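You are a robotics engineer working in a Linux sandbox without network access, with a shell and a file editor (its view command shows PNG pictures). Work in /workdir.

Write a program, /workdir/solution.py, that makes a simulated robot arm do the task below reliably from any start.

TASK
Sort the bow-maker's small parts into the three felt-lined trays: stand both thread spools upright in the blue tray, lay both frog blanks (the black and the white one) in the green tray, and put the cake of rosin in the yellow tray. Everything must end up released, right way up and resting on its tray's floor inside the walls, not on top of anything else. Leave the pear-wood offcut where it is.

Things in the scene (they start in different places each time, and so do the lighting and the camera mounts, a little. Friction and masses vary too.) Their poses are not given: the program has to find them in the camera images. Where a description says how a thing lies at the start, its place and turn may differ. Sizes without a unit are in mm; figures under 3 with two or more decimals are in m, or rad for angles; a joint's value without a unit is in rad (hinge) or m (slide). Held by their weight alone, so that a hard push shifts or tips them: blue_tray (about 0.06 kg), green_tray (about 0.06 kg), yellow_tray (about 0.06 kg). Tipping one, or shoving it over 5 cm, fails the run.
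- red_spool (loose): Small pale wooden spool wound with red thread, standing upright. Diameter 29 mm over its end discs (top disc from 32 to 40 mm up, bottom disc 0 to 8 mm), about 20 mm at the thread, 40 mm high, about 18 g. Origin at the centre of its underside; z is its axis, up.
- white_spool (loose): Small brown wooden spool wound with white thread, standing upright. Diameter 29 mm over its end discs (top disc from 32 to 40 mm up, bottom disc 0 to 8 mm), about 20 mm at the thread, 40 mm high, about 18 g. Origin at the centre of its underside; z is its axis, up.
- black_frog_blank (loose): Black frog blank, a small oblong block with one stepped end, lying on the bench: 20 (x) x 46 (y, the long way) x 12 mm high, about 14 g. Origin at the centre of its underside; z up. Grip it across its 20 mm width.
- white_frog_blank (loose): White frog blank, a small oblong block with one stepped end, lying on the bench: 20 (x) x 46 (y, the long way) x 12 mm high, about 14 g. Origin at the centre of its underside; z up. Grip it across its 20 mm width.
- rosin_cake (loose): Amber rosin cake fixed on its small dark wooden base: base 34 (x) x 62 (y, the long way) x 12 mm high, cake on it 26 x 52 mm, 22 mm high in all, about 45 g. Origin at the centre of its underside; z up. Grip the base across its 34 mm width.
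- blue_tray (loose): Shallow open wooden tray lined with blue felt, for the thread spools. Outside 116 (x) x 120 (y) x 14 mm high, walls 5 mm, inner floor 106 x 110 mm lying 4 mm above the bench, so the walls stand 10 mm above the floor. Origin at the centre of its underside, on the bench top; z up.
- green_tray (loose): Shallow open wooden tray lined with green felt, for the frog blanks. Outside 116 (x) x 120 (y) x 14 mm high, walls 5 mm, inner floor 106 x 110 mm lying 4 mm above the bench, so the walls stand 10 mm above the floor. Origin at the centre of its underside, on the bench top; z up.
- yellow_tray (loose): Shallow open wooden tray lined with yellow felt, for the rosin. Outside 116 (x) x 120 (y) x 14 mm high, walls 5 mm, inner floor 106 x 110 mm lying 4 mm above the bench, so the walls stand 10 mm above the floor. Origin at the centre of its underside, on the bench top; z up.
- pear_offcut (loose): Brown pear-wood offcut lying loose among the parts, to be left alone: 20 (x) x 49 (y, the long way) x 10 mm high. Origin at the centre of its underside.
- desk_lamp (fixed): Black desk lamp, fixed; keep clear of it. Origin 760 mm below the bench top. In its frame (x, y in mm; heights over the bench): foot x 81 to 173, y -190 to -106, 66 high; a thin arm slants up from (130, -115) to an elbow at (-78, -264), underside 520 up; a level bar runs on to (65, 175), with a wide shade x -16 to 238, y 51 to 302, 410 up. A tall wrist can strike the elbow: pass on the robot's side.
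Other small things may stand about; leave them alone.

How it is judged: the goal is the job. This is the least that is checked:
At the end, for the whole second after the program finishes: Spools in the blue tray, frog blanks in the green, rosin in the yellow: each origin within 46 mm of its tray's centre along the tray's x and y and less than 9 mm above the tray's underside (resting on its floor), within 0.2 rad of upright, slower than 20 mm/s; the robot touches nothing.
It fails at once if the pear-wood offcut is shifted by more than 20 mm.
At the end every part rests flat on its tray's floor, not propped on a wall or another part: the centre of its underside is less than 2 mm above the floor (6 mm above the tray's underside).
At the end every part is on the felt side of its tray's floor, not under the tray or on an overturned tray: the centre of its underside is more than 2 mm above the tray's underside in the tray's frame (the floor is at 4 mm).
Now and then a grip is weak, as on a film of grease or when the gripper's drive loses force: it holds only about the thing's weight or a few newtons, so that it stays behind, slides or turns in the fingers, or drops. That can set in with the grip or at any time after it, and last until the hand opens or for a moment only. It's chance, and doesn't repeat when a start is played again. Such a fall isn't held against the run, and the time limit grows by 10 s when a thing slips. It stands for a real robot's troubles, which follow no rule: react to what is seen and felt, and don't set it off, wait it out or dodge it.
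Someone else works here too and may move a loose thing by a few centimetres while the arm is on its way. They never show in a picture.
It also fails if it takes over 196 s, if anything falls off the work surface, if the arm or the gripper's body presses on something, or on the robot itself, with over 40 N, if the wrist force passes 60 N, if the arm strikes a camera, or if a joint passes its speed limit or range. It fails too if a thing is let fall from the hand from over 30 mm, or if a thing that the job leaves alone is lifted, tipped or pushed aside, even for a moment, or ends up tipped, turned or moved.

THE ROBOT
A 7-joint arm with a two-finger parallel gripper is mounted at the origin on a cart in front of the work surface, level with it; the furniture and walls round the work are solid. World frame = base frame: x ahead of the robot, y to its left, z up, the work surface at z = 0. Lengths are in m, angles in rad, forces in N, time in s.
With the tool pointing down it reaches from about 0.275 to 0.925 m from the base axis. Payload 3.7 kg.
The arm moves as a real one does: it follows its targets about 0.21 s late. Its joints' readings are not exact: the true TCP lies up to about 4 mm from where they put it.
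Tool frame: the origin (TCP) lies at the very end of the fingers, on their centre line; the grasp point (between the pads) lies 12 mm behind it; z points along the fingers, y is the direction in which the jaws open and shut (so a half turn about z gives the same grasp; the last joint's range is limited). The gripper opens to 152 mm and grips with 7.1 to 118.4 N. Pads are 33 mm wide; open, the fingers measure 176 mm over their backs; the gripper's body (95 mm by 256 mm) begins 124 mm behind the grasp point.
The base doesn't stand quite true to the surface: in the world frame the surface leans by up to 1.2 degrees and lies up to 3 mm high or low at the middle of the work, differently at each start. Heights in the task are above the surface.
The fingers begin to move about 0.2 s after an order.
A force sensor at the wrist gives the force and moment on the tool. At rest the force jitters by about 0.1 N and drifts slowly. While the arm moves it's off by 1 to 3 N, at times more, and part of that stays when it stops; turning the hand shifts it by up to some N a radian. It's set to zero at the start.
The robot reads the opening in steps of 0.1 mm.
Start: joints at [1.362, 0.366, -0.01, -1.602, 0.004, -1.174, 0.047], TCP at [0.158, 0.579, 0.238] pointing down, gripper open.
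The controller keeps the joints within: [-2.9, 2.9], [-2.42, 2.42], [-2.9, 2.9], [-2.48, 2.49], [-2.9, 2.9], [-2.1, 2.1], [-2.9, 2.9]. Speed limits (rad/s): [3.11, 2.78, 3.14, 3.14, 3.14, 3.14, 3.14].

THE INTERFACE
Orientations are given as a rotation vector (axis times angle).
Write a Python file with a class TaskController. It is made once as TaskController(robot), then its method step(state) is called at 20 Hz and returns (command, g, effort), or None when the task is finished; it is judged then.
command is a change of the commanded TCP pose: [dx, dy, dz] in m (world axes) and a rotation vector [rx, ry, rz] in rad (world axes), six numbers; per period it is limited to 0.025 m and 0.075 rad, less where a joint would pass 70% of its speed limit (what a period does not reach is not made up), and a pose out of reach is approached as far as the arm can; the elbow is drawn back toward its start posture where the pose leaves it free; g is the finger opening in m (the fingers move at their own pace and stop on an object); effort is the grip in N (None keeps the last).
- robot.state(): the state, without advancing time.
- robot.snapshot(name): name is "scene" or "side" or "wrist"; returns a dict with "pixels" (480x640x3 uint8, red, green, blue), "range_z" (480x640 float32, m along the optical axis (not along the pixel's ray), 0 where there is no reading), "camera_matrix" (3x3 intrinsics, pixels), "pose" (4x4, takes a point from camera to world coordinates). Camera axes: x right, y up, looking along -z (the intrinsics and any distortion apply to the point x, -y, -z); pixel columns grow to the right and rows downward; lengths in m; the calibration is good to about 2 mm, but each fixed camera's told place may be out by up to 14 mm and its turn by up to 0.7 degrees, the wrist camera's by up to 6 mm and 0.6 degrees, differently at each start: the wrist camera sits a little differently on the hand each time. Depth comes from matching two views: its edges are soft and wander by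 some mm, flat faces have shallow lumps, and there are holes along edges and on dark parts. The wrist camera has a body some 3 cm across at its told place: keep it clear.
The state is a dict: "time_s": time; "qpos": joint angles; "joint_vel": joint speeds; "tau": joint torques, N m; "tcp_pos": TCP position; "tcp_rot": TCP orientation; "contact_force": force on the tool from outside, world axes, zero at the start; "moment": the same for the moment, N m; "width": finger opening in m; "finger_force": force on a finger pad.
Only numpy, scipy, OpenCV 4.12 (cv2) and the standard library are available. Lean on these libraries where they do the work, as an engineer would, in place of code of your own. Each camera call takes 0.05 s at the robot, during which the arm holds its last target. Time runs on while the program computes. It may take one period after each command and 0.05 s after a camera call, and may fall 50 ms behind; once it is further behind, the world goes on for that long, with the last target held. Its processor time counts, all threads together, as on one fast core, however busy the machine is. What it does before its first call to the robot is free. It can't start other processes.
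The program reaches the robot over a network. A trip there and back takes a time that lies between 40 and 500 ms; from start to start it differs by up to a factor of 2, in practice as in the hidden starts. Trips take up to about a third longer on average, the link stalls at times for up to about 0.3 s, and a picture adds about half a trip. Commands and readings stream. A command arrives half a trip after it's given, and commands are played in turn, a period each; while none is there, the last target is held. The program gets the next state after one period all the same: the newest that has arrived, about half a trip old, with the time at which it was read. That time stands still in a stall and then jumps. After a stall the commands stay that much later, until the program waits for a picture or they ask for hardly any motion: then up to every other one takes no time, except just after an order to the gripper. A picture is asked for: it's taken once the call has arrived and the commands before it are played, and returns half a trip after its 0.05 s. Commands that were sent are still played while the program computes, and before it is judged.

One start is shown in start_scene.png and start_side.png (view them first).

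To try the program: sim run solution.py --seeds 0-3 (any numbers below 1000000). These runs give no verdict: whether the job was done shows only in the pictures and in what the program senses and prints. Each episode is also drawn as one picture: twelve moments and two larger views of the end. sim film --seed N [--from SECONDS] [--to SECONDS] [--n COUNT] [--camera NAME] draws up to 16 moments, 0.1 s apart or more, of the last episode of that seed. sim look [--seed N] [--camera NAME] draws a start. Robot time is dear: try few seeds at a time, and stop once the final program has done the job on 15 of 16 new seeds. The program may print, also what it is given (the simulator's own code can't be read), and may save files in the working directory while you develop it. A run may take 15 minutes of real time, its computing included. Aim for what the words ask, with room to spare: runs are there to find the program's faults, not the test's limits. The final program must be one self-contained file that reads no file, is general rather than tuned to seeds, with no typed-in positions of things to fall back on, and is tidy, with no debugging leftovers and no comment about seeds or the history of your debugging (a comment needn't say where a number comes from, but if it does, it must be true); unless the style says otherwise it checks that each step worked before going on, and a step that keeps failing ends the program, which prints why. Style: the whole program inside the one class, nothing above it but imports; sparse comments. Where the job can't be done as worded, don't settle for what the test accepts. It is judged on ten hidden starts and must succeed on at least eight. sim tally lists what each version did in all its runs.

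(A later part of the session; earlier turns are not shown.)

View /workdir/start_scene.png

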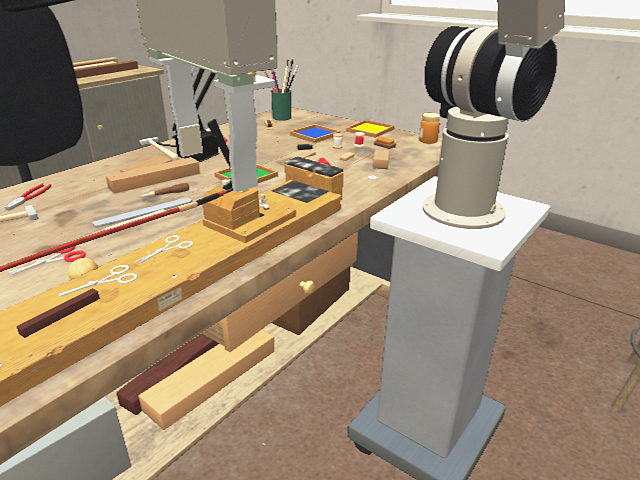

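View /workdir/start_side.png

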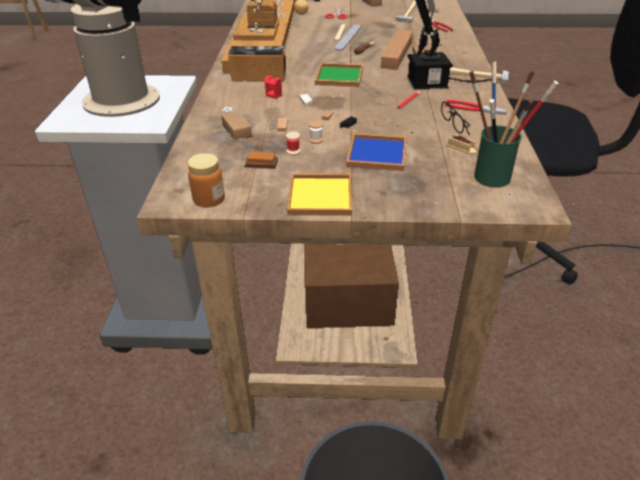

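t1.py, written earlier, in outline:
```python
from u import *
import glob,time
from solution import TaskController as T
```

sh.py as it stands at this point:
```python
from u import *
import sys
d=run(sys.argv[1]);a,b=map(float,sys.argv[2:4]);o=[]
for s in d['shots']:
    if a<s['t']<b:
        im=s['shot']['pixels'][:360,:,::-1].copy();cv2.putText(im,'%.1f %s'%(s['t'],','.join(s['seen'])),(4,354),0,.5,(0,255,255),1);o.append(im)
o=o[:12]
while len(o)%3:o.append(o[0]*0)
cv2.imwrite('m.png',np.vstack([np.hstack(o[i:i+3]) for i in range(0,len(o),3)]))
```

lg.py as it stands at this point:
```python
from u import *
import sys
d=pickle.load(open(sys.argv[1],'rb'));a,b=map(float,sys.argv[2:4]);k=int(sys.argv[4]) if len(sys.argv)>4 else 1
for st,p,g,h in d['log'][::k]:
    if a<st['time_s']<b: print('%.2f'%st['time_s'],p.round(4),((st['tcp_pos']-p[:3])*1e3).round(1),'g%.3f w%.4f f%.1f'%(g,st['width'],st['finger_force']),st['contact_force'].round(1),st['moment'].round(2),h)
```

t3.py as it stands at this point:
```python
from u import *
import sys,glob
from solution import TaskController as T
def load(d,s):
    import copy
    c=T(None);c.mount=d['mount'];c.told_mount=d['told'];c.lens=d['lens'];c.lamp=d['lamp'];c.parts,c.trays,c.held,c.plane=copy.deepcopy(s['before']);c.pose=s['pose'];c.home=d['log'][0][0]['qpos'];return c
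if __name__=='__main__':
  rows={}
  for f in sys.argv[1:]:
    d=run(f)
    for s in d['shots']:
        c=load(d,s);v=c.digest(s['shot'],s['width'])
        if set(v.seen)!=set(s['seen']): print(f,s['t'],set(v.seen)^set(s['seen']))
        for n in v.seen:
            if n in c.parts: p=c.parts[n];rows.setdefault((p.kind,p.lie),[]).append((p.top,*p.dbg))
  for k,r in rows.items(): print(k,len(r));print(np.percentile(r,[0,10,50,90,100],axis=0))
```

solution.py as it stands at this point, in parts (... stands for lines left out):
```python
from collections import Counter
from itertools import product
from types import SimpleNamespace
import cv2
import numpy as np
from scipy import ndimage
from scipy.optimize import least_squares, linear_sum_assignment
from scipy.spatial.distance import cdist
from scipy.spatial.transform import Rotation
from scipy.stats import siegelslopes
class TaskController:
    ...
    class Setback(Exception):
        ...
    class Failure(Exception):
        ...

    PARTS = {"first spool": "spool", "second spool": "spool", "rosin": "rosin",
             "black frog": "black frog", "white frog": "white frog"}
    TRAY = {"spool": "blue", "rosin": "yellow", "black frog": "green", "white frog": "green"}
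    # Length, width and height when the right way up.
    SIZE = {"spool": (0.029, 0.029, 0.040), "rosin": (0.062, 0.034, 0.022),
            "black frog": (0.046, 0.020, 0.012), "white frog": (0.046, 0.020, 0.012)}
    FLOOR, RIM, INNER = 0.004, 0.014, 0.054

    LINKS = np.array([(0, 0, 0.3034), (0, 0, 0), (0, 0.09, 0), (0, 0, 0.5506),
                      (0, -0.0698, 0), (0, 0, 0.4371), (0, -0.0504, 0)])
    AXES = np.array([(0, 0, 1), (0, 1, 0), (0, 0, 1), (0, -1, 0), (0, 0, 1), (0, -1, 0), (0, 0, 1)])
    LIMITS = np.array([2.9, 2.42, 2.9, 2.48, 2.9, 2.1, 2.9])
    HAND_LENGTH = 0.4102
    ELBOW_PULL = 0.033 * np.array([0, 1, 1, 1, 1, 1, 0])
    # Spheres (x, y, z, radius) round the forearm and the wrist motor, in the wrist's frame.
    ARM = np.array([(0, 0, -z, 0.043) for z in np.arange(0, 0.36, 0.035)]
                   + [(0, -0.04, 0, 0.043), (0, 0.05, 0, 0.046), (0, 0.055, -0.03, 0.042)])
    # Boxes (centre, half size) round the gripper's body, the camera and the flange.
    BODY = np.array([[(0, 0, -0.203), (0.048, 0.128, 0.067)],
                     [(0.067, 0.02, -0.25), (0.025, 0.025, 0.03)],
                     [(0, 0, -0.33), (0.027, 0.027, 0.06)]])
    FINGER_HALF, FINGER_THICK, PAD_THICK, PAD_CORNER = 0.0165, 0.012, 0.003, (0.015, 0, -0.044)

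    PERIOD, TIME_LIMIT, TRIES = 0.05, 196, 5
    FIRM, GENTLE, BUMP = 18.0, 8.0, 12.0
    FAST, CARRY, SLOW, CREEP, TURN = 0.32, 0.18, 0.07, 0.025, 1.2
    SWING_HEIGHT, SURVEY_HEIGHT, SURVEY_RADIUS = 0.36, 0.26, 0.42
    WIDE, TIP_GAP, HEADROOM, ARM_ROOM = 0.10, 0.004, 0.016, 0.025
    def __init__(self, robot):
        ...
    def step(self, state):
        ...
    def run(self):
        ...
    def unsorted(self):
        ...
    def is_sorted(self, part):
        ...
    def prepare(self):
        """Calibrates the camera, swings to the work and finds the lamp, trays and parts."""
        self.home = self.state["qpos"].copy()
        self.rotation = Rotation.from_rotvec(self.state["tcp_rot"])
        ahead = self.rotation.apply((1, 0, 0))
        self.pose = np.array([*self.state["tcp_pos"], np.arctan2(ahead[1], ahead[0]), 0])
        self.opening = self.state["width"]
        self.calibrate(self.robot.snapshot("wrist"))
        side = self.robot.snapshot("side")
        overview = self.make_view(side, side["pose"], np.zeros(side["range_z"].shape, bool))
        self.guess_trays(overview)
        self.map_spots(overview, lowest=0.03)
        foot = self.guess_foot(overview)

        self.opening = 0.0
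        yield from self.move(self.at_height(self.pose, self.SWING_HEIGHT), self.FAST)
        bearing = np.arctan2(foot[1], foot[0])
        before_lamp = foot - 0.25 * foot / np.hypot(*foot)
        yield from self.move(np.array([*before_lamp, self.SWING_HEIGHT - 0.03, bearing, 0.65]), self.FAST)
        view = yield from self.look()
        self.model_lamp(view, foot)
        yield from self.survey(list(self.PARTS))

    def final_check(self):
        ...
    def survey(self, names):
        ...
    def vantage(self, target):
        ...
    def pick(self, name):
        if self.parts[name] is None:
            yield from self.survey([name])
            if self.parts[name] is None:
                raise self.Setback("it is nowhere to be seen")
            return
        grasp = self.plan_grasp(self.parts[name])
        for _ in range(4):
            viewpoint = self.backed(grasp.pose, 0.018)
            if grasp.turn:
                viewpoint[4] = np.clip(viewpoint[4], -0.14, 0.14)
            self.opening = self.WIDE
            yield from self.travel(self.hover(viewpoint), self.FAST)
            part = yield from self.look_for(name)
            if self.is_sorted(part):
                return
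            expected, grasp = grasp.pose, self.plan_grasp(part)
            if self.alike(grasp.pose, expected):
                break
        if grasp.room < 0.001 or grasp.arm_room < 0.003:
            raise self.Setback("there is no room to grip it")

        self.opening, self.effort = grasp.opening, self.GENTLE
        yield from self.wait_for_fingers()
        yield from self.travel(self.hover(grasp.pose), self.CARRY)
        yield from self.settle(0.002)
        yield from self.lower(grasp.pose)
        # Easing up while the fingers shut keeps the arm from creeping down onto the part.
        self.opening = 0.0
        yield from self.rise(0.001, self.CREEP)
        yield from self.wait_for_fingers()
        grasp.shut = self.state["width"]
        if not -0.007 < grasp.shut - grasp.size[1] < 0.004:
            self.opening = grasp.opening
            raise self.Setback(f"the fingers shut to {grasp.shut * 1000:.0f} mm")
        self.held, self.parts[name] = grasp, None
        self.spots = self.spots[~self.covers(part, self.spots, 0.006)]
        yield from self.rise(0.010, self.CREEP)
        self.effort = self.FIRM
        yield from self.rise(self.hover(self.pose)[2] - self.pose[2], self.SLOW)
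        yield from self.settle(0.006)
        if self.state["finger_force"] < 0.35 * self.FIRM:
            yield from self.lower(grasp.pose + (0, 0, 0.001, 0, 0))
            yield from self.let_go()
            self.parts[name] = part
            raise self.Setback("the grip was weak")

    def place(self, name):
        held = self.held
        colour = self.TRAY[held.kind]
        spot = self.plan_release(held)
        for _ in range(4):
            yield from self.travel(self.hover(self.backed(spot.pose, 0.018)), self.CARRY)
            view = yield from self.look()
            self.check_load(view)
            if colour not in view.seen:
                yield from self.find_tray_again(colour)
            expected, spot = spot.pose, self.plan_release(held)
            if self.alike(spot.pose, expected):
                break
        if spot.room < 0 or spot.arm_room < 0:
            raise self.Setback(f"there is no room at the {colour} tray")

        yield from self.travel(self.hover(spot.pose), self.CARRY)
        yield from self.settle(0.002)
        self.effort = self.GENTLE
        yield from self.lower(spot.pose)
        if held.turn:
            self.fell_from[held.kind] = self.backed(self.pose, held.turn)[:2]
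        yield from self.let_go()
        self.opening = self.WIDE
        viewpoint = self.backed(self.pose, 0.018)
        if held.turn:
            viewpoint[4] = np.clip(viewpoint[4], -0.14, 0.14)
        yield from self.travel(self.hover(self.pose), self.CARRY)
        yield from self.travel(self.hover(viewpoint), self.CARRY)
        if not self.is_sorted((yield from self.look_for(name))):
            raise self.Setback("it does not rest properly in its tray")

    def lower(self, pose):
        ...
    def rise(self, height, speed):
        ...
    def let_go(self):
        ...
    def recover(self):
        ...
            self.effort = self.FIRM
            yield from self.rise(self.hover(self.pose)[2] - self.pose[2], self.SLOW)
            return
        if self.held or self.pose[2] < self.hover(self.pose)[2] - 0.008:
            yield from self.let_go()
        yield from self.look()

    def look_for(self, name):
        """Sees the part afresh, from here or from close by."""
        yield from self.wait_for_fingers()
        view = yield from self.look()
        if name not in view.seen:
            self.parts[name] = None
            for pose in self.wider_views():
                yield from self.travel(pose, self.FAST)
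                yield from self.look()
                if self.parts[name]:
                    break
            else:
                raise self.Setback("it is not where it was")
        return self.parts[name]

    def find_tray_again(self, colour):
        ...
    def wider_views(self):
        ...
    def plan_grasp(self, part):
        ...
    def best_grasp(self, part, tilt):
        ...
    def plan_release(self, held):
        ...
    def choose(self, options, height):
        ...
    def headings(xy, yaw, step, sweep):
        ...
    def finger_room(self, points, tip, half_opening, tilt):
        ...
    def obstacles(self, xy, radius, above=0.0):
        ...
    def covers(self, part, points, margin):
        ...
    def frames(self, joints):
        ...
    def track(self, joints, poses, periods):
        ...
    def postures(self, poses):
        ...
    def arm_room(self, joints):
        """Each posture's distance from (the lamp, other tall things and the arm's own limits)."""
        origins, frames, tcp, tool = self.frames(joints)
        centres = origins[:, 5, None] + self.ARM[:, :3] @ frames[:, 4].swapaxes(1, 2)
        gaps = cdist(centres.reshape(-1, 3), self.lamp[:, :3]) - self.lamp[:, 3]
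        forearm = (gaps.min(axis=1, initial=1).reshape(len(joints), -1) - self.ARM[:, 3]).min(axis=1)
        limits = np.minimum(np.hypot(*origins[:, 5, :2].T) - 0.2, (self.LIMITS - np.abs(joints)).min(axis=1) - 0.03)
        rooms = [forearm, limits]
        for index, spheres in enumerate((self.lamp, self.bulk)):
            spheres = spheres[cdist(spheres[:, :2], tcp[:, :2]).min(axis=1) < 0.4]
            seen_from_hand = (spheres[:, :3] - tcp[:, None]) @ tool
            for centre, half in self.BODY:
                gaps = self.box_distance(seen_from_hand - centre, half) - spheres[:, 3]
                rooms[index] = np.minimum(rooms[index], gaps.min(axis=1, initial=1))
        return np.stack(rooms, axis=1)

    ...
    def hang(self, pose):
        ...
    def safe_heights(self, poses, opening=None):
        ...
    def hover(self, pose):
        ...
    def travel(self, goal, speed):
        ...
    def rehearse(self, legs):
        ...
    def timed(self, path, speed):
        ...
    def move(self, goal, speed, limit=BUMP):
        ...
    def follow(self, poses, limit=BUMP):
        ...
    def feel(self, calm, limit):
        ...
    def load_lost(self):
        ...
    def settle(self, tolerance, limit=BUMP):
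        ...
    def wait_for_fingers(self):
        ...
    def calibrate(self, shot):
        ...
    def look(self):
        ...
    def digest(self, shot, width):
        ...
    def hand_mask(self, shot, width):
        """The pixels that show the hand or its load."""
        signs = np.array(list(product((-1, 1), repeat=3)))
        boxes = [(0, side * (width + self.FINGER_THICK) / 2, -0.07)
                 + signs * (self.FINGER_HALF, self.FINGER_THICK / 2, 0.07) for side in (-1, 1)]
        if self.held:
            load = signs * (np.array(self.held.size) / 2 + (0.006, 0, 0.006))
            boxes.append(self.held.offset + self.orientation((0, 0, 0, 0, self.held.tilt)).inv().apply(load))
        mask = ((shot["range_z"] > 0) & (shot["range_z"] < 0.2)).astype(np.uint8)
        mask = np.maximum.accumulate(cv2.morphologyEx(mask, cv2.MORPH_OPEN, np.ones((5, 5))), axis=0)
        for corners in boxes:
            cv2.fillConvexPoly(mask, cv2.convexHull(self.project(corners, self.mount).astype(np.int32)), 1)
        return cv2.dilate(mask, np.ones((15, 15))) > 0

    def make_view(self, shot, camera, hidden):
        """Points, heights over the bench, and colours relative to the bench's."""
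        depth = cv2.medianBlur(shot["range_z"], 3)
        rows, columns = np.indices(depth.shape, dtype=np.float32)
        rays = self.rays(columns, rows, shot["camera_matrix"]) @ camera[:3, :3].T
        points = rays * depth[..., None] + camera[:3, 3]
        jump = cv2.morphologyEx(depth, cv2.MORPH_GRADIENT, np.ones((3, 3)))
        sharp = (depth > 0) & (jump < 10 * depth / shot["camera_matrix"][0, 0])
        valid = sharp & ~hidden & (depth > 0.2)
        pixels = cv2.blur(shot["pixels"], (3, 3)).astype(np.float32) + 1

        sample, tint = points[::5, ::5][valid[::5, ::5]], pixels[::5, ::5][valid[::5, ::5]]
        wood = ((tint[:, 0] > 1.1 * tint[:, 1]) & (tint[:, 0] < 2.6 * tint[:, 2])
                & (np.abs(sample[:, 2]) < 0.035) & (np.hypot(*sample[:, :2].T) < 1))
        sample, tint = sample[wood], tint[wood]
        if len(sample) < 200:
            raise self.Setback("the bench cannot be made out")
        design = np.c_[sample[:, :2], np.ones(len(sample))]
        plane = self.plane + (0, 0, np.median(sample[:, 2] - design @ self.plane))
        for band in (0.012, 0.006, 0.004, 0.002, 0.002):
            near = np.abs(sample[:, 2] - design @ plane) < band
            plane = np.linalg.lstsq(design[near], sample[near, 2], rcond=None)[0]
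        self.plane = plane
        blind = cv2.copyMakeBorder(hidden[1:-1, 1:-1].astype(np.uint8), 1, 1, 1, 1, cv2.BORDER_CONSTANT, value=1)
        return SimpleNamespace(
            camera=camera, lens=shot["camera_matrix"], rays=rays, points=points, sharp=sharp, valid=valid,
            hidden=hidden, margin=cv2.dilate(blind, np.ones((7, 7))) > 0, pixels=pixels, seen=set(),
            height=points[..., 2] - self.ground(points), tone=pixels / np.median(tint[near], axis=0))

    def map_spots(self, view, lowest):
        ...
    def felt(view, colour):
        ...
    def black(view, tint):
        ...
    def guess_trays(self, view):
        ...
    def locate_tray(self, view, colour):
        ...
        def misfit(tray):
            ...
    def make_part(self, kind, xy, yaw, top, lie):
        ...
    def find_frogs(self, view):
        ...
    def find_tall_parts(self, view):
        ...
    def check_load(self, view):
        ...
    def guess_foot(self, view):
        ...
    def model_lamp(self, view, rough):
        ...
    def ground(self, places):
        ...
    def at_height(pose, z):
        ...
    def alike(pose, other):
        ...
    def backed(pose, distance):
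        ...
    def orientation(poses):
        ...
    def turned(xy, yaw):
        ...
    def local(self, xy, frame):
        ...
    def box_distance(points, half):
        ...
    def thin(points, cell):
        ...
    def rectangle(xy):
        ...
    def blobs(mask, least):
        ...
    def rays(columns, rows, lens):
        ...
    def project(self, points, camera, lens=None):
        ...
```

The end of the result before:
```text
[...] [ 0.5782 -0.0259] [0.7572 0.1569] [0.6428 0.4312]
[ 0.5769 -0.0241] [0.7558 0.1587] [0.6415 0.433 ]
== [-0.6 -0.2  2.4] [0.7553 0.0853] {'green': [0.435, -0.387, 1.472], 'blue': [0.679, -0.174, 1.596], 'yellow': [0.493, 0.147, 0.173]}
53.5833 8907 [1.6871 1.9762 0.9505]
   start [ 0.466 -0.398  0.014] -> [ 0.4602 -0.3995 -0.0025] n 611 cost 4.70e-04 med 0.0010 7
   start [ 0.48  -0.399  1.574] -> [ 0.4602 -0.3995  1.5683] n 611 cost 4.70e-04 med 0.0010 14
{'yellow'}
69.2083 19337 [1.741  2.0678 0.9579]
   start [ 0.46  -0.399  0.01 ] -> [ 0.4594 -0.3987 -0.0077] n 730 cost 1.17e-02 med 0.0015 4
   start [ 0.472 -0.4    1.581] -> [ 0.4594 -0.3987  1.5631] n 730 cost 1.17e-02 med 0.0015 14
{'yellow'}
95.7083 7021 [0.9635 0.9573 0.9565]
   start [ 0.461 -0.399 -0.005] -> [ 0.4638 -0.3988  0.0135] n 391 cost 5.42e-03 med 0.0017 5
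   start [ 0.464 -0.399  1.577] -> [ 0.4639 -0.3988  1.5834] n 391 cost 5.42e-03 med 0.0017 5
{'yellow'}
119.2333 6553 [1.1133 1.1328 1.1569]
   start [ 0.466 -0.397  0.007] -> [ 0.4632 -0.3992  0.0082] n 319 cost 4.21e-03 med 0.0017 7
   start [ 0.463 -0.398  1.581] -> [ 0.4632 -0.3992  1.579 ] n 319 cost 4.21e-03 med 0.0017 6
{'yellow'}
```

```bash
cd /workdir; cat > e6.py <<'E'
exec(open('ed.py').read())
span('''            viewpoint = self.backed(grasp.pose, 0.018)''','''            if self.is_sorted(part):''','''            part = yield from self.look_for(name, grasp.pose, grasp.turn)
''')
span('''        self.opening = self.WIDE
        viewpoint = self.backed(self.pose''','''            raise self.Setback("it does not rest''','''        if not self.is_sorted((yield from self.look_for(name, self.pose, held.turn))):
''')
span('''    def look_for(''','''        view = yield from self.look()
        if name not in''','''    def look_for(self, name, pose, straighten):
        """Sees the part afresh between the open fingers, from over a pose or from close by."""
        viewpoint = self.backed(pose, 0.018)
        if straighten:
            viewpoint[4] = np.clip(viewpoint[4], -0.14, 0.14)
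        roomy = self.safe_heights(self.pose[None], self.WIDE)[0]
        if self.pose[2] < roomy - 0.005:
            yield from self.travel(self.at_height(self.pose, roomy), self.CARRY)
        self.opening = self.WIDE
        yield from self.travel(self.hover(viewpoint), self.FAST)
        yield from self.wait_for_fingers()
''')
save()
E
python3 e6.py; python3 - <<'E'
from t1 import *
for f in sorted(glob.glob('d/p2_*')):
    log,S=pickle.load(open(f,'rb'));c,ov,foot=mk(S);print(foot,len(c.trays),end=';')
E
cat > fault.txt <<'E'

Good = TaskController
class TaskController(Good):
    lay=dict(LAY); drops=dict(DROP); t0=None; kick=0
    def make_part(s,kind,xy,yaw,top,lie):
        if s.lay.get(kind) and lie=='upright':
            p=super().make_part(kind,xy,yaw,top,'over'); return p
        return super().make_part(kind,xy,yaw,top,lie)
    def unsorted(s): return [n for n in super().unsorted() if n in ONLY]
    def let_go(s):
        if s.held and s.held.turn: s.lay[s.held.kind]=0
        yield from super().let_go()
    def place(s,name):
        if s.drops.get(name): s.t0=s.state['time_s']+s.drops.pop(name)
        yield from super().place(name)
    def step(s,st):
        r=super().step(st)
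        if r and s.t0 and st['time_s']>s.t0:
            s.kick+=1
            if s.kick<3: return r[0],s.held.size[1]+.003,r[2]
            s.t0=None;s.kick=0
        return r
E
cat > gof.sh <<'E'
#!/bin/bash
(cat solution.py harness.txt; echo; echo "VERBOSE=1;LAY=$2;DROP=$3;ONLY=$4"; cat fault.txt) > devf.py; sim run devf.py --seeds $1
E
chmod +x gof.sh; ./gof.sh 6 "{'spool':1,'rosin':1}" "{}" "['first spool','rosin']"
```

```text
[0.7553 0.0853] 3;[0.7576 0.0929] 3;[0.7582 0.0932] 3;[0.7438 0.0887] 3;[0.764  0.1011] 3;[0.7462 0.0889] 3;[0.7381 0.0939] 3;[0.7522 0.0787] 3;seed 6: ran (36.11 s, 0.71 s of it while the program computed)
  peaks (forces smoothed over 0.04 s; joint_speed as a share of its limit): {'wrist_N': 10.23, 'joint_speed': 0.34}
  printed:
    16.4 s, first spool: the fingers shut to 18 mm
    16.4 release [ 0.521 -0.218  0.017 -1.604  0.785] [-0.1 -0.5  0.2] load 0 w 0.0178
    28.1 got rosin [ 0.44  -0.222  0.018 -1.873  0.785] room 0.010 arm 0.039 w 0.0613 f 18.0
    32.6 s, rosin: the bench cannot be made out
    33.1 got rosin [ 0.44  -0.222  0.018 -1.873  0.785] room 0.010 arm 0.039 w 0.0613 f 18.0
    33.1 s, rosin: the bench cannot be made out
    33.5 got rosin [ 0.44  -0.222  0.018 -1.873  0.785] room 0.010 arm 0.039 w 0.0613 f 18.0
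    33.5 s, rosin: the bench cannot be made out
    34.0 got rosin [ 0.44  -0.222  0.018 -1.873  0.785] room 0.010 arm 0.039 w 0.0613 f 18.0
    34.0 s, rosin: the bench cannot be made out
    34.5 got rosin [ 0.44  -0.222  0.018 -1.873  0.785] room 0.010 arm 0.039 w 0.0613 f 18.0
    34.5 s, rosin: the bench cannot be made out
    Stopped: rosin failed 5 times; the last time the bench cannot be made out.
    d/r_218760389.pkl lamp room -0.005 at 10.7 elbow [[ 0.581 -0.036]] maxF 10.7
       first spool over [ -36. -184.] 40.1;   second spool over [ -10. -102.] 40.1;   black frog upright [ 35. 148.] 11.3;   white frog upright [ 31. 225.] 11.4;
seed 6 drawn, picture: /workdir/pics/film_24_6.png
1 run
```

```bash
cd /workdir; python3 sh.py d/r_218760389.pkl 8 40; sim film --seed 6 --from 14 --to 34 --n 12 --camera side; python3 lg.py d/r_218760389.pkl 30 33 10 | cut -c1-100
```

View /workdir/pics/part_4_6.png

```text
picture: /workdir/pics/part_4_6.png
30.12 [ 0.5024 -0.1629  0.0832 -1.5729 -0.2997] [-34.8  -5.4 -10. ] g0.000 w0.0613 f18.0 [-0.7 -0.8 
30.62 [ 0.5524 -0.1644  0.112  -1.5107 -0.5241] [-40.8  -1.7 -17.6] g0.000 w0.0613 f18.0 [-1.  -0.7 
31.12 [ 0.6061 -0.1684  0.1443 -1.4527 -0.7338] [-43.1   0.  -19.7] g0.000 w0.0613 f18.0 [-0.2 -1.  
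31.62 [ 0.6197 -0.1695  0.1303 -1.4384 -0.7854] [-7.5 -2.5 21.9] g0.000 w0.0613 f18.0 [-0.4 -1.3 -1.
32.12 [ 0.6197 -0.1695  0.0556 -1.4384 -0.7854] [ 4.9  0.4 56.1] g0.000 w0.0613 f18.0 [ 0.9  0.6 -0.
32.87 [ 0.6197 -0.1695  0.0551 -1.4384 -0.7854] [0.6 0.4 1.6] g0.000 w0.0613 f18.0 [-0.2 -0.2 -0.5]
```

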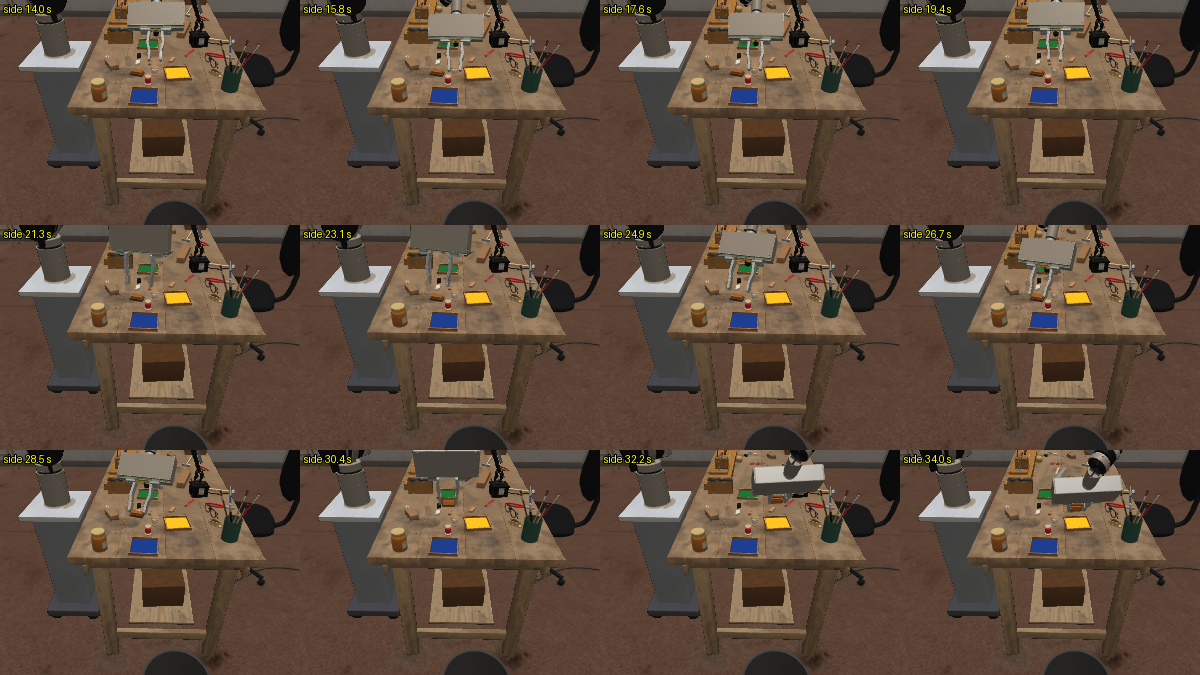

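```bash
cd /workdir; cat > e7.py <<'E'
exec(open('ed.py').read())
span('''        mask = ((shot["range_z"] > 0)''','''        for corners in boxes''','''        depth = shot["range_z"]
        ahead = self.rays(*np.indices(depth.shape)[::-1], self.lens) @ self.mount[0, :3] * depth + self.mount[0, 3]
        body = ((depth > 0) & (depth < 0.2) & (np.abs(ahead) < 0.055)).astype(np.uint8)
        mask = np.maximum.accumulate(cv2.morphologyEx(body, cv2.MORPH_OPEN, np.ones((5, 5))), axis=0)
''')
rep(" & (depth > 0.2)\n"," & (depth > 0.1)\n")
rep("if not -0.007 < grasp.shut - grasp.size[1] < 0.004:",'''thinnest = self.THREAD if part.kind == "spool" else grasp.size[1]
        if not thinnest - 0.004 < grasp.shut < grasp.size[1] + 0.004:''')
rep("    FLOOR, RIM, INNER = 0.004, 0.014, 0.054","    THREAD, FLOOR, RIM, INNER = 0.020, 0.004, 0.014, 0.054")
save()
E
python3 e7.py; python3 t3.py d/r_218760389.pkl d/r_218006580.pkl | grep pkl; ./gof.sh 6 "{'spool':1,'rosin':1}" "{}" "['first spool','rosin']"
```

```text
d/r_218006580.pkl 11.7167 {'yellow'}
d/r_218006580.pkl 20.775 {'yellow'}
d/r_218006580.pkl 22.4917 {'yellow'}
d/r_218006580.pkl 25.4917 {'rosin'}
seed 6: stopped at 24.53 s: the arm or the gripper's body pressed on something with over 40 N (arm upper2 on desk_lamp_c12) (24.53 s, 0.89 s of it while the program computed)
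  peaks (forces smoothed over 0.04 s; joint_speed as a share of its limit): {'wrist_N': 13.08, 'joint_speed': 0.39}
  printed:
    20.7 got first spool [ 0.523 -0.228  0.016  1.783  0.785] room 0.008 arm 0.091 w 0.0235 f 17.5
seed 6 drawn, picture: /workdir/pics/film_25_6.png
1 run
```

```bash
cd /workdir; cat > tr.py <<'E'
from t3 import *
f=open(sys.argv[1],'rb');a,b=map(float,sys.argv[2:4]);c=T(None);c.bulk=np.zeros((0,4));i=0
while True:
    try: r=pickle.load(f)
    except Exception: break
    if isinstance(r[0],str):
        if a<r[1]<b: print('PLAN %.1f room %.3f rate %.2f'%(r[1],*r[2]),r[3].round(3))
        continue
    (st,p,g,h),l=r;i+=1
    if l is not None: c.lamp=l
    if a<st['time_s']<b and i%6==0:
        o=c.frames(st['qpos'][None])[0][0];print('%.1f'%st['time_s'],p.round(3),st['qpos'].round(2),'elb',o[3].round(2),'wr',o[5].round(2),c.arm_room(st['qpos'][None]).round(3))
E
python3 tr.py $(ls -t d/*.trace|head -1) 7 25
```

```text
7.1 [0.418 0.073 0.26  0.169 0.114] [ 0.6   0.01 -0.27 -2.   -0.01 -0.99  0.09] elb [-0.05  0.08  0.85] wr [0.35 0.14 0.67] [[0.067 0.177]]
7.4 [ 0.412 -0.002  0.26  -0.01   0.07 ] [ 0.56  0.01 -0.27 -2.   -0.01 -1.01  0.09] elb [-0.04  0.08  0.85] wr [0.36 0.13 0.67] [[0.063 0.177]]
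7.7 [ 0.406 -0.078  0.26  -0.189  0.026] [ 0.46  0.02 -0.34 -1.98  0.   -1.05  0.09] elb [-0.03  0.09  0.85] wr [0.37 0.07 0.67] [[0.053 0.18 ]]
8.0 [ 0.402 -0.122  0.26  -0.294  0.   ] [ 0.33  0.07 -0.4  -1.94  0.03 -1.1   0.06] elb [0.01 0.1  0.85] wr [ 0.4  -0.01  0.67] [[0.057 0.197]]
8.3 [ 0.402 -0.122  0.26  -0.294  0.   ] [ 0.2   0.12 -0.43 -1.9   0.05 -1.13  0.03] elb [0.04 0.1  0.85] wr [ 0.41 -0.06  0.67] [[0.058 0.218]]
PLAN 8.8 room 0.105 rate 1.25 [ 0.515 -0.242  0.061  1.241  0.14 ]
9.0 [ 0.402 -0.122  0.236 -0.294  0.   ] [ 0.15  0.12 -0.4  -1.9   0.05 -1.14  0.03] elb [0.05 0.1  0.85] wr [ 0.42 -0.07  0.67] [[0.053 0.223]]
9.3 [ 0.402 -0.122  0.145 -0.294  0.   ] [ 0.13  0.12 -0.38 -1.92  0.05 -1.1   0.03] elb [0.05 0.1  0.85] wr [ 0.41 -0.07  0.66] [[0.058 0.219]]
9.6 [ 0.402 -0.122  0.065 -0.294  0.   ] [ 0.09  0.2  -0.35 -2.03  0.08 -0.91 -0.02] elb [0.1  0.1  0.84] wr [ 0.42 -0.07  0.58] [[0.066 0.222]]
9.9 [ 0.408 -0.128  0.061 -0.209  0.008] [ 0.03  0.33 -0.3  -2.13  0.14 -0.7  -0.08] elb [0.17 0.09 0.83] wr [ 0.42 -0.07  0.5 ] [[0.061 0.227]]
10.2 [ 0.432 -0.154  0.061  0.117  0.038] [-0.02  0.36 -0.26 -2.15  0.15 -0.64 -0.15] elb [0.2  0.09 0.82] wr [ 0.42 -0.08  0.48] [[0.068 0.229]]
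10.5 [ 0.456 -0.18   0.061  0.446  0.067] [-0.14  0.36 -0.16 -2.14  0.13 -0.62 -0.43] elb [0.2  0.06 0.82] wr [ 0.43 -0.1   0.47] [[0.065 0.24 ]]
10.8 [ 0.481 -0.206  0.061  0.775  0.097] [-0.3   0.37 -0.05 -2.11  0.11 -0.62 -0.79] elb [0.22 0.03 0.82] wr [ 0.44 -0.13  0.47] [[0.061 0.264]]
11.1 [ 0.505 -0.232  0.061  1.104  0.127] [-0.45  0.39  0.06 -2.05  0.1  -0.66 -1.16] elb [ 0.23 -0.01  0.81] wr [ 0.47 -0.18  0.48] [[0.067 0.298]]
11.4 [ 0.515 -0.242  0.061  1.241  0.14 ] [-0.58  0.44  0.16 -1.96  0.08 -0.73 -1.51] elb [ 0.25 -0.05  0.8 ] wr [ 0.49 -0.22  0.48] [[0.085 0.341]]
11.7 [ 0.515 -0.242  0.061  1.241  0.14 ] [-0.64  0.48  0.21 -1.9   0.06 -0.79 -1.71] elb [ 0.26 -0.08  0.79] wr [ 0.51 -0.25  0.48] [[0.102 0.372]]
PLAN 12.2 room 0.085 rate 0.89 [ 0.534 -0.242  0.059  2.232  0.14 ]
12.3 [ 0.515 -0.242  0.061  1.258  0.14 ] [-0.62  0.49  0.18 -1.87  0.07 -0.8  -1.75] elb [ 0.26 -0.08  0.79] wr [ 0.52 -0.25  0.47] [[0.105 0.379]]
12.6 [ 0.521 -0.242  0.06   1.562  0.14 ] [-0.62  0.49  0.18 -1.87  0.08 -0.81 -1.77] elb [ 0.26 -0.08  0.79] wr [ 0.52 -0.25  0.47] [[0.104 0.38 ]]
12.9 [ 0.528 -0.242  0.06   1.911  0.14 ] [-0.62  0.51  0.21 -1.84  0.04 -0.85 -1.95] elb [ 0.27 -0.08  0.78] wr [ 0.54 -0.25  0.47] [[0.1   0.394]]
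13.2 [ 0.533 -0.242  0.059  2.215  0.14 ] [-0.64  0.53  0.27 -1.8  -0.03 -0.91 -2.21] elb [ 0.28 -0.09  0.78] wr [ 0.56 -0.25  0.47] [[0.094 0.413]]
13.5 [ 0.534 -0.242  0.059  2.232  0.14 ] [-0.64  0.55  0.31 -1.78 -0.09 -0.95 -2.45] elb [ 0.29 -0.1   0.77] wr [ 0.58 -0.24  0.47] [[0.086 0.421]]
13.8 [ 0.534 -0.242  0.059  2.232  0.14 ] [-0.63  0.56  0.3  -1.76 -0.1  -0.96 -2.53] elb [ 0.29 -0.1   0.77] wr [ 0.58 -0.24  0.47] [[0.085 0.344]]
14.4 [ 0.534 -0.242  0.059  2.232  0.14 ] [-0.6   0.56  0.26 -1.75 -0.08 -0.96 -2.55] elb [ 0.29 -0.09  0.77] wr [ 0.59 -0.24  0.47] [[0.086 0.317]]
14.7 [ 0.534 -0.242  0.059  2.232  0.14 ] [-0.59  0.57  0.24 -1.75 -0.07 -0.96 -2.56] elb [ 0.3  -0.09  0.77] wr [ 0.59 -0.24  0.47] [[0.086 0.308]]
PLAN 15.0 room 0.104 rate 0.64 [ 0.523 -0.228  0.068  1.783  0.785]
15.0 [ 0.534 -0.242  0.059  2.231  0.142] [-0.57  0.57  0.22 -1.74 -0.06 -0.96 -2.58] elb [ 0.3  -0.09  0.77] wr [ 0.59 -0.24  0.47] [[0.086 0.295]]
15.3 [ 0.531 -0.239  0.061  2.144  0.266] [-0.56  0.57  0.2  -1.74 -0.04 -0.97 -2.59] elb [ 0.3  -0.08  0.77] wr [ 0.59 -0.24  0.47] [[0.087 0.283]]
15.6 [ 0.529 -0.236  0.064  2.027  0.435] [-0.58  0.62  0.2  -1.66  0.01 -1.07 -2.59] elb [ 0.32 -0.1   0.75] wr [ 0.61 -0.27  0.47] [[0.116 0.283]]
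15.9 [ 0.526 -0.232  0.066  1.91   0.603] [-0.64  0.7   0.21 -1.54  0.09 -1.24 -2.57] elb [ 0.34 -0.14  0.72] wr [ 0.63 -0.33  0.45] [[0.184 0.305]]
16.2 [ 0.523 -0.228  0.068  1.798  0.763] [-0.72  0.78  0.23 -1.44  0.18 -1.39 -2.54] elb [ 0.35 -0.19  0.69] wr [ 0.64 -0.39  0.43] [[0.23  0.335]]
16.5 [ 0.523 -0.228  0.068  1.783  0.785] [-0.79  0.86  0.25 -1.37  0.27 -1.5  -2.5 ] elb [ 0.36 -0.23  0.66] wr [ 0.63 -0.46  0.39] [[0.276 0.366]]
16.8 [ 0.523 -0.228  0.066  1.783  0.785] [-0.83  0.88  0.27 -1.35  0.3  -1.53 -2.49] elb [ 0.35 -0.25  0.65] wr [ 0.62 -0.48  0.38] [[0.296 0.381]]
17.1 [ 0.523 -0.228  0.046  1.783  0.785] [-0.84  0.88  0.27 -1.35  0.3  -1.53 -2.49] elb [ 0.35 -0.26  0.65] wr [ 0.62 -0.48  0.38] [[0.298 0.383]]
17.4 [ 0.523 -0.228  0.026  1.783  0.785] [-0.84  0.9   0.28 -1.35  0.3  -1.52 -2.49] elb [ 0.35 -0.26  0.65] wr [ 0.62 -0.48  0.37] [[0.3   0.381]]
17.7 [ 0.523 -0.228  0.023  1.783  0.785] [-0.84  0.92  0.28 -1.35  0.29 -1.49 -2.5 ] elb [ 0.36 -0.27  0.64] wr [ 0.62 -0.48  0.35] [[0.301 0.373]]
18.0 [ 0.523 -0.228  0.016  1.783  0.785] [-0.84  0.94  0.28 -1.36  0.29 -1.48 -2.5 ] elb [ 0.36 -0.27  0.63] wr [ 0.62 -0.48  0.34] [[0.303 0.367]]
18.3 [ 0.523 -0.228  0.016  1.783  0.785] [-0.84  0.94  0.28 -1.36  0.28 -1.47 -2.5 ] elb [ 0.36 -0.27  0.63] wr [ 0.62 -0.48  0.33] [[0.304 0.366]]
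18.6 [ 0.523 -0.228  0.016  1.783  0.785] [-0.84  0.95  0.28 -1.36  0.28 -1.46 -2.51] elb [ 0.36 -0.27  0.62] wr [ 0.62 -0.48  0.33] [[0.305 0.365]]
18.9 [ 0.523 -0.228  0.017  1.783  0.785] [-0.85  0.95  0.29 -1.36  0.28 -1.46 -2.51] elb [ 0.36 -0.28  0.62] wr [ 0.62 -0.48  0.33] [[0.306 0.365]]
19.2 [ 0.523 -0.228  0.017  1.783  0.785] [-0.85  0.95  0.29 -1.36  0.28 -1.46 -2.5 ] elb [ 0.36 -0.28  0.62] wr [ 0.62 -0.48  0.33] [[0.306 0.365]]
19.5 [ 0.523 -0.228  0.02   1.783  0.785] [-0.85  0.95  0.29 -1.36  0.28 -1.46 -2.5 ] elb [ 0.36 -0.28  0.62] wr [ 0.62 -0.48  0.33] [[0.306 0.367]]
19.8 [ 0.523 -0.228  0.026  1.783  0.785] [-0.85  0.95  0.29 -1.36  0.28 -1.46 -2.5 ] elb [ 0.36 -0.28  0.62] wr [ 0.62 -0.48  0.33] [[0.306 0.37 ]]
20.1 [ 0.523 -0.228  0.032  1.783  0.785] [-0.85  0.94  0.29 -1.36  0.28 -1.47 -2.5 ] elb [ 0.36 -0.27  0.63] wr [ 0.62 -0.48  0.34] [[0.306 0.373]]
20.4 [ 0.523 -0.228  0.048  1.783  0.785] [-0.85  0.93  0.29 -1.36  0.28 -1.48 -2.49] elb [ 0.36 -0.27  0.63] wr [ 0.62 -0.48  0.34] [[0.305 0.376]]
PLAN 20.7 room 0.061 rate 1.02 [ 0.485 -0.419  0.051 -0.022 -0.785]
20.7 [ 0.523 -0.228  0.05   1.783  0.785] [-0.85  0.91  0.3  -1.36  0.28 -1.5  -2.49] elb [ 0.35 -0.27  0.64] wr [ 0.62 -0.48  0.36] [[0.304 0.383]]
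21.0 [ 0.523 -0.228  0.061  1.775  0.779] [-0.85  0.91  0.3  -1.36  0.28 -1.5  -2.48] elb [ 0.35 -0.27  0.64] wr [ 0.62 -0.48  0.36] [[0.303 0.386]]
21.3 [ 0.52  -0.244  0.07   1.632  0.654] [-0.85  0.89  0.3  -1.36  0.29 -1.51 -2.48] elb [ 0.35 -0.26  0.65] wr [ 0.62 -0.48  0.37] [[0.303 0.393]]
21.6 [ 0.516 -0.261  0.076  1.466  0.51 ] [-0.85  0.8   0.25 -1.45  0.32 -1.4  -2.44] elb [ 0.33 -0.24  0.69] wr [ 0.58 -0.47  0.41] [[0.299 0.433]]
21.9 [ 0.513 -0.279  0.078  1.298  0.364] [-0.83  0.69  0.18 -1.57  0.35 -1.24 -2.35] elb [ 0.3  -0.2   0.73] wr [ 0.54 -0.45  0.45] [[0.29 0.5 ]]
22.2 [ 0.509 -0.297  0.08   1.131  0.218] [-0.77  0.6   0.1  -1.66  0.35 -1.08 -2.21] elb [ 0.29 -0.15  0.76] wr [ 0.51 -0.4   0.47] [[0.259 0.455]]
22.5 [ 0.505 -0.315  0.08   0.963  0.072] [-0.66  0.55  0.01 -1.73  0.31 -0.95 -2.  ] elb [ 0.28 -0.1   0.77] wr [ 0.51 -0.36  0.49] [[0.21  0.421]]
22.8 [ 0.502 -0.332  0.081  0.795 -0.074] [-0.51  0.53 -0.09 -1.75  0.22 -0.88 -1.73] elb [ 0.29 -0.06  0.78] wr [ 0.52 -0.31  0.5 ] [[0.16  0.405]]
23.1 [ 0.498 -0.35   0.08   0.627 -0.22 ] [-0.37  0.56 -0.2  -1.73  0.11 -0.87 -1.44] elb [ 0.3  -0.02  0.77] wr [ 0.54 -0.28  0.5 ] [[0.119 0.405]]
23.4 [ 0.495 -0.368  0.072  0.462 -0.364] [-0.27  0.63 -0.28 -1.66  0.02 -0.94 -1.17] elb [0.34 0.   0.75] wr [ 0.58 -0.26  0.48] [[0.102 0.433]]
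23.7 [ 0.491 -0.385  0.061  0.297 -0.508] [-0.22  0.74 -0.32 -1.54 -0.04 -1.07 -0.95] elb [0.38 0.01 0.71] wr [ 0.63 -0.26  0.46] [[0.084 0.479]]
24.0 [ 0.488 -0.403  0.053  0.132 -0.652] [-0.23  0.86 -0.33 -1.39 -0.08 -1.24 -0.78] elb [ 0.43 -0.01  0.66] wr [ 0.68 -0.27  0.42] [[0.064 0.537]]
24.3 [ 0.485 -0.418  0.051 -0.014 -0.779] [-0.28  0.99 -0.31 -1.2  -0.11 -1.45 -0.64] elb [ 0.47 -0.04  0.6 ] wr [ 0.74 -0.31  0.38] [[0.064 0.601]]
```

```bash
cd /workdir; cat > e8.py <<'E'
exec(open('ed.py').read())
span("    # Spheres (x, y, z, radius) round the forearm","    # Boxes (centre",'''    # Spheres (x, y, z, radius) round the upper arm, from the elbow, and the forearm, from the wrist.
    UPPER_ARM = np.array([(0, y, 0, 0.08) for y in (-0.09, -0.04, 0.01, 0.06)]
                         + [(0, 0, -z, 0.06) for z in (0.07, 0.13, 0.19, 0.25)])
    FOREARM = np.array([(0, 0, -z, 0.043) for z in np.arange(0, 0.4, 0.035)]
                       + [(0, -0.04, 0, 0.043), (0, 0.05, 0, 0.046), (0, 0.055, -0.03, 0.042)])
''')
span("        centres = origins[:, 5, None] + self.ARM","        for index, spheres in enumerate",'''        limits = (self.LIMITS - np.abs(joints)).min(axis=1) - 0.03
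        rooms = [np.ones(len(joints)), np.minimum(limits, np.hypot(*origins[:, 5, :2].T) - 0.2)]
        for link, spheres in ((2, self.UPPER_ARM), (4, self.FOREARM)):
            centres = origins[:, link + 1, None] + spheres[:, :3] @ frames[:, link].swapaxes(1, 2)
            gaps = (cdist(centres.reshape(-1, 3), self.lamp[:, :3]) - self.lamp[:, 3]).min(axis=1, initial=1)
            rooms[0] = np.minimum(rooms[0], (gaps.reshape(len(joints), -1) - spheres[:, 3]).min(axis=1))
''')
save()
E
python3 e8.py; python3 tr.py $(ls -t d/*.trace|head -1) 23.5 25;  python3 tr.py d/r_218760389.trace 8.5 11.5; ./gof.sh 6 "{'spool':1,'rosin':1}" "{}" "['first spool','rosin']"
```

```text
23.7 [ 0.491 -0.385  0.061  0.297 -0.508] [-0.22  0.74 -0.32 -1.54 -0.04 -1.07 -0.95] elb [0.38 0.01 0.71] wr [ 0.63 -0.26  0.46] [[0.084 0.479]]
24.0 [ 0.488 -0.403  0.053  0.132 -0.652] [-0.23  0.86 -0.33 -1.39 -0.08 -1.24 -0.78] elb [ 0.43 -0.01  0.66] wr [ 0.68 -0.27  0.42] [[0.048 0.537]]
24.3 [ 0.485 -0.418  0.051 -0.014 -0.779] [-0.28  0.99 -0.31 -1.2  -0.11 -1.45 -0.64] elb [ 0.47 -0.04  0.6 ] wr [ 0.74 -0.31  0.38] [[-0.022  0.601]]
8.6 [ 0.38  -0.118  0.242 -0.395  0.013] [ 0.15  0.12 -0.4  -1.9   0.05 -1.14  0.03] elb [0.05 0.1  0.85] wr [ 0.42 -0.07  0.67] [[0.061 0.223]]
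8.9 [ 0.343 -0.113  0.194 -0.658  0.047] [ 0.15  0.09 -0.39 -1.95  0.04 -1.1   0.12] elb [0.04 0.1  0.85] wr [ 0.4  -0.07  0.66] [[0.07  0.204]]
9.2 [ 0.36  -0.128  0.144 -0.932  0.082] [ 0.16  0.04 -0.38 -2.11 -0.   -0.96  0.39] elb [0.01 0.09 0.85] wr [ 0.35 -0.06  0.62] [[0.104 0.153]]
9.5 [ 0.419 -0.156  0.106 -1.143  0.109] [ 0.16  0.09 -0.38 -2.19 -0.01 -0.79  0.66] elb [0.04 0.1  0.85] wr [ 0.34 -0.05  0.57] [[0.111 0.147]]
9.8 [ 0.488 -0.186  0.074 -1.319  0.131] [ 0.11  0.26 -0.37 -2.15  0.02 -0.68  0.83] elb [0.13 0.11 0.84] wr [ 0.39 -0.06  0.52] [[0.094 0.199]]
10.1 [ 0.518 -0.199  0.061 -1.388  0.14 ] [ 0.07  0.42 -0.35 -2.03  0.05 -0.65  0.98] elb [0.22 0.1  0.81] wr [ 0.47 -0.08  0.49] [[0.031 0.274]]
10.4 [ 0.518 -0.199  0.061 -1.388  0.14 ] [ 0.04  0.52 -0.34 -1.93  0.06 -0.65  1.07] elb [0.27 0.1  0.78] wr [ 0.52 -0.09  0.47] [[-0.002  0.324]]
10.7 [ 0.518 -0.199  0.061 -1.388  0.14 ] [ 0.02  0.53 -0.32 -1.92  0.06 -0.65  1.09] elb [0.28 0.1  0.78] wr [ 0.52 -0.09  0.46] [[-0.005  0.329]]
11.4 [ 0.518 -0.199  0.061 -1.388  0.14 ] [ 0.01  0.53 -0.31 -1.92  0.04 -0.65  1.11] elb [0.28 0.09 0.78] wr [ 0.52 -0.09  0.46] [[-0.004  0.331]]
seed 6: ran (88.81 s, 4.72 s of it while the program computed)
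  peaks (forces smoothed over 0.04 s; joint_speed as a share of its limit): {'wrist_N': 7.51, 'joint_speed': 0.36}
  printed:
    18.2 got first spool [ 0.52  -0.22   0.016 -1.184  0.785] room 0.009 arm 0.077 w 0.0237 f 17.9
    27.2 release [ 0.496 -0.381  0.026 -1.611 -0.785] [-0.3 -0.6 -0.4] load [ 4.76e+02 -1.40e-03  3.00e-04  3.00e-04] w 0.0246
    31.5 s, first spool: it does not rest properly in its tray
    40.1 got rosin [ 0.44  -0.222  0.017 -1.893  0.785] room 0.036 arm 0.035 w 0.0602 f 18.0
    47.6 release [ 0.624 -0.191  0.021 -1.464 -0.785] [-0.1 -0.4 -0.7] load [ 2.2000e+03 -1.1255e+00 -5.7000e-03  2.6000e-03] w 0.0610
    51.8 s, rosin: it does not rest properly in its tray
    51.8 release [ 0.622 -0.174  0.031 -1.464 -0.14 ] [ 0.  -0.3  0.1] load [ 2.2000e+03 -1.1255e+00 -5.7000e-03  2.6000e-03] w 0.1000
    63.1 got first spool [ 0.493 -0.382  0.013 -1.572  0.6  ] room 0.003 arm 0.066 w 0.0255 f 18.0
    71.0 s, first spool: the hand met something
    71.9 got first spool [ 0.493 -0.382  0.013 -1.572  0.6  ] room 0.003 arm 0.066 w 0.0255 f 17.9
    77.0 release [ 0.521 -0.383  0.032 -1.688 -0.971] [-0.2 -0.4 -0.4] load [ 1.28e+02 -1.75e-02  1.40e-03  5.00e-04] w 0.0259
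    81.5 s, rosin: no way leads past the lamp
    84.9 s, rosin: no way leads past the lamp
    85.6 s, rosin: no way leads past the lamp
    87.2 s, rosin: no way leads past the lamp
    Stopped: rosin failed 5 times; the last time no way leads past the lamp.
    d/r_218919722.pkl lamp room 0.013 at 11.0 elbow [[ 0.578 -0.03 ]] maxF 7.7
       first spool upright [-33. -23.] 43.9;   second spool upright [   6. -104.] 40.1;   rosin side [32. -1.] 37.7;   black frog upright [ 35. 147.] 11.1;   white frog upright [ 30. 228.] 12.0;
seed 6 drawn, picture: /workdir/pics/film_26_6.png
1 run
```

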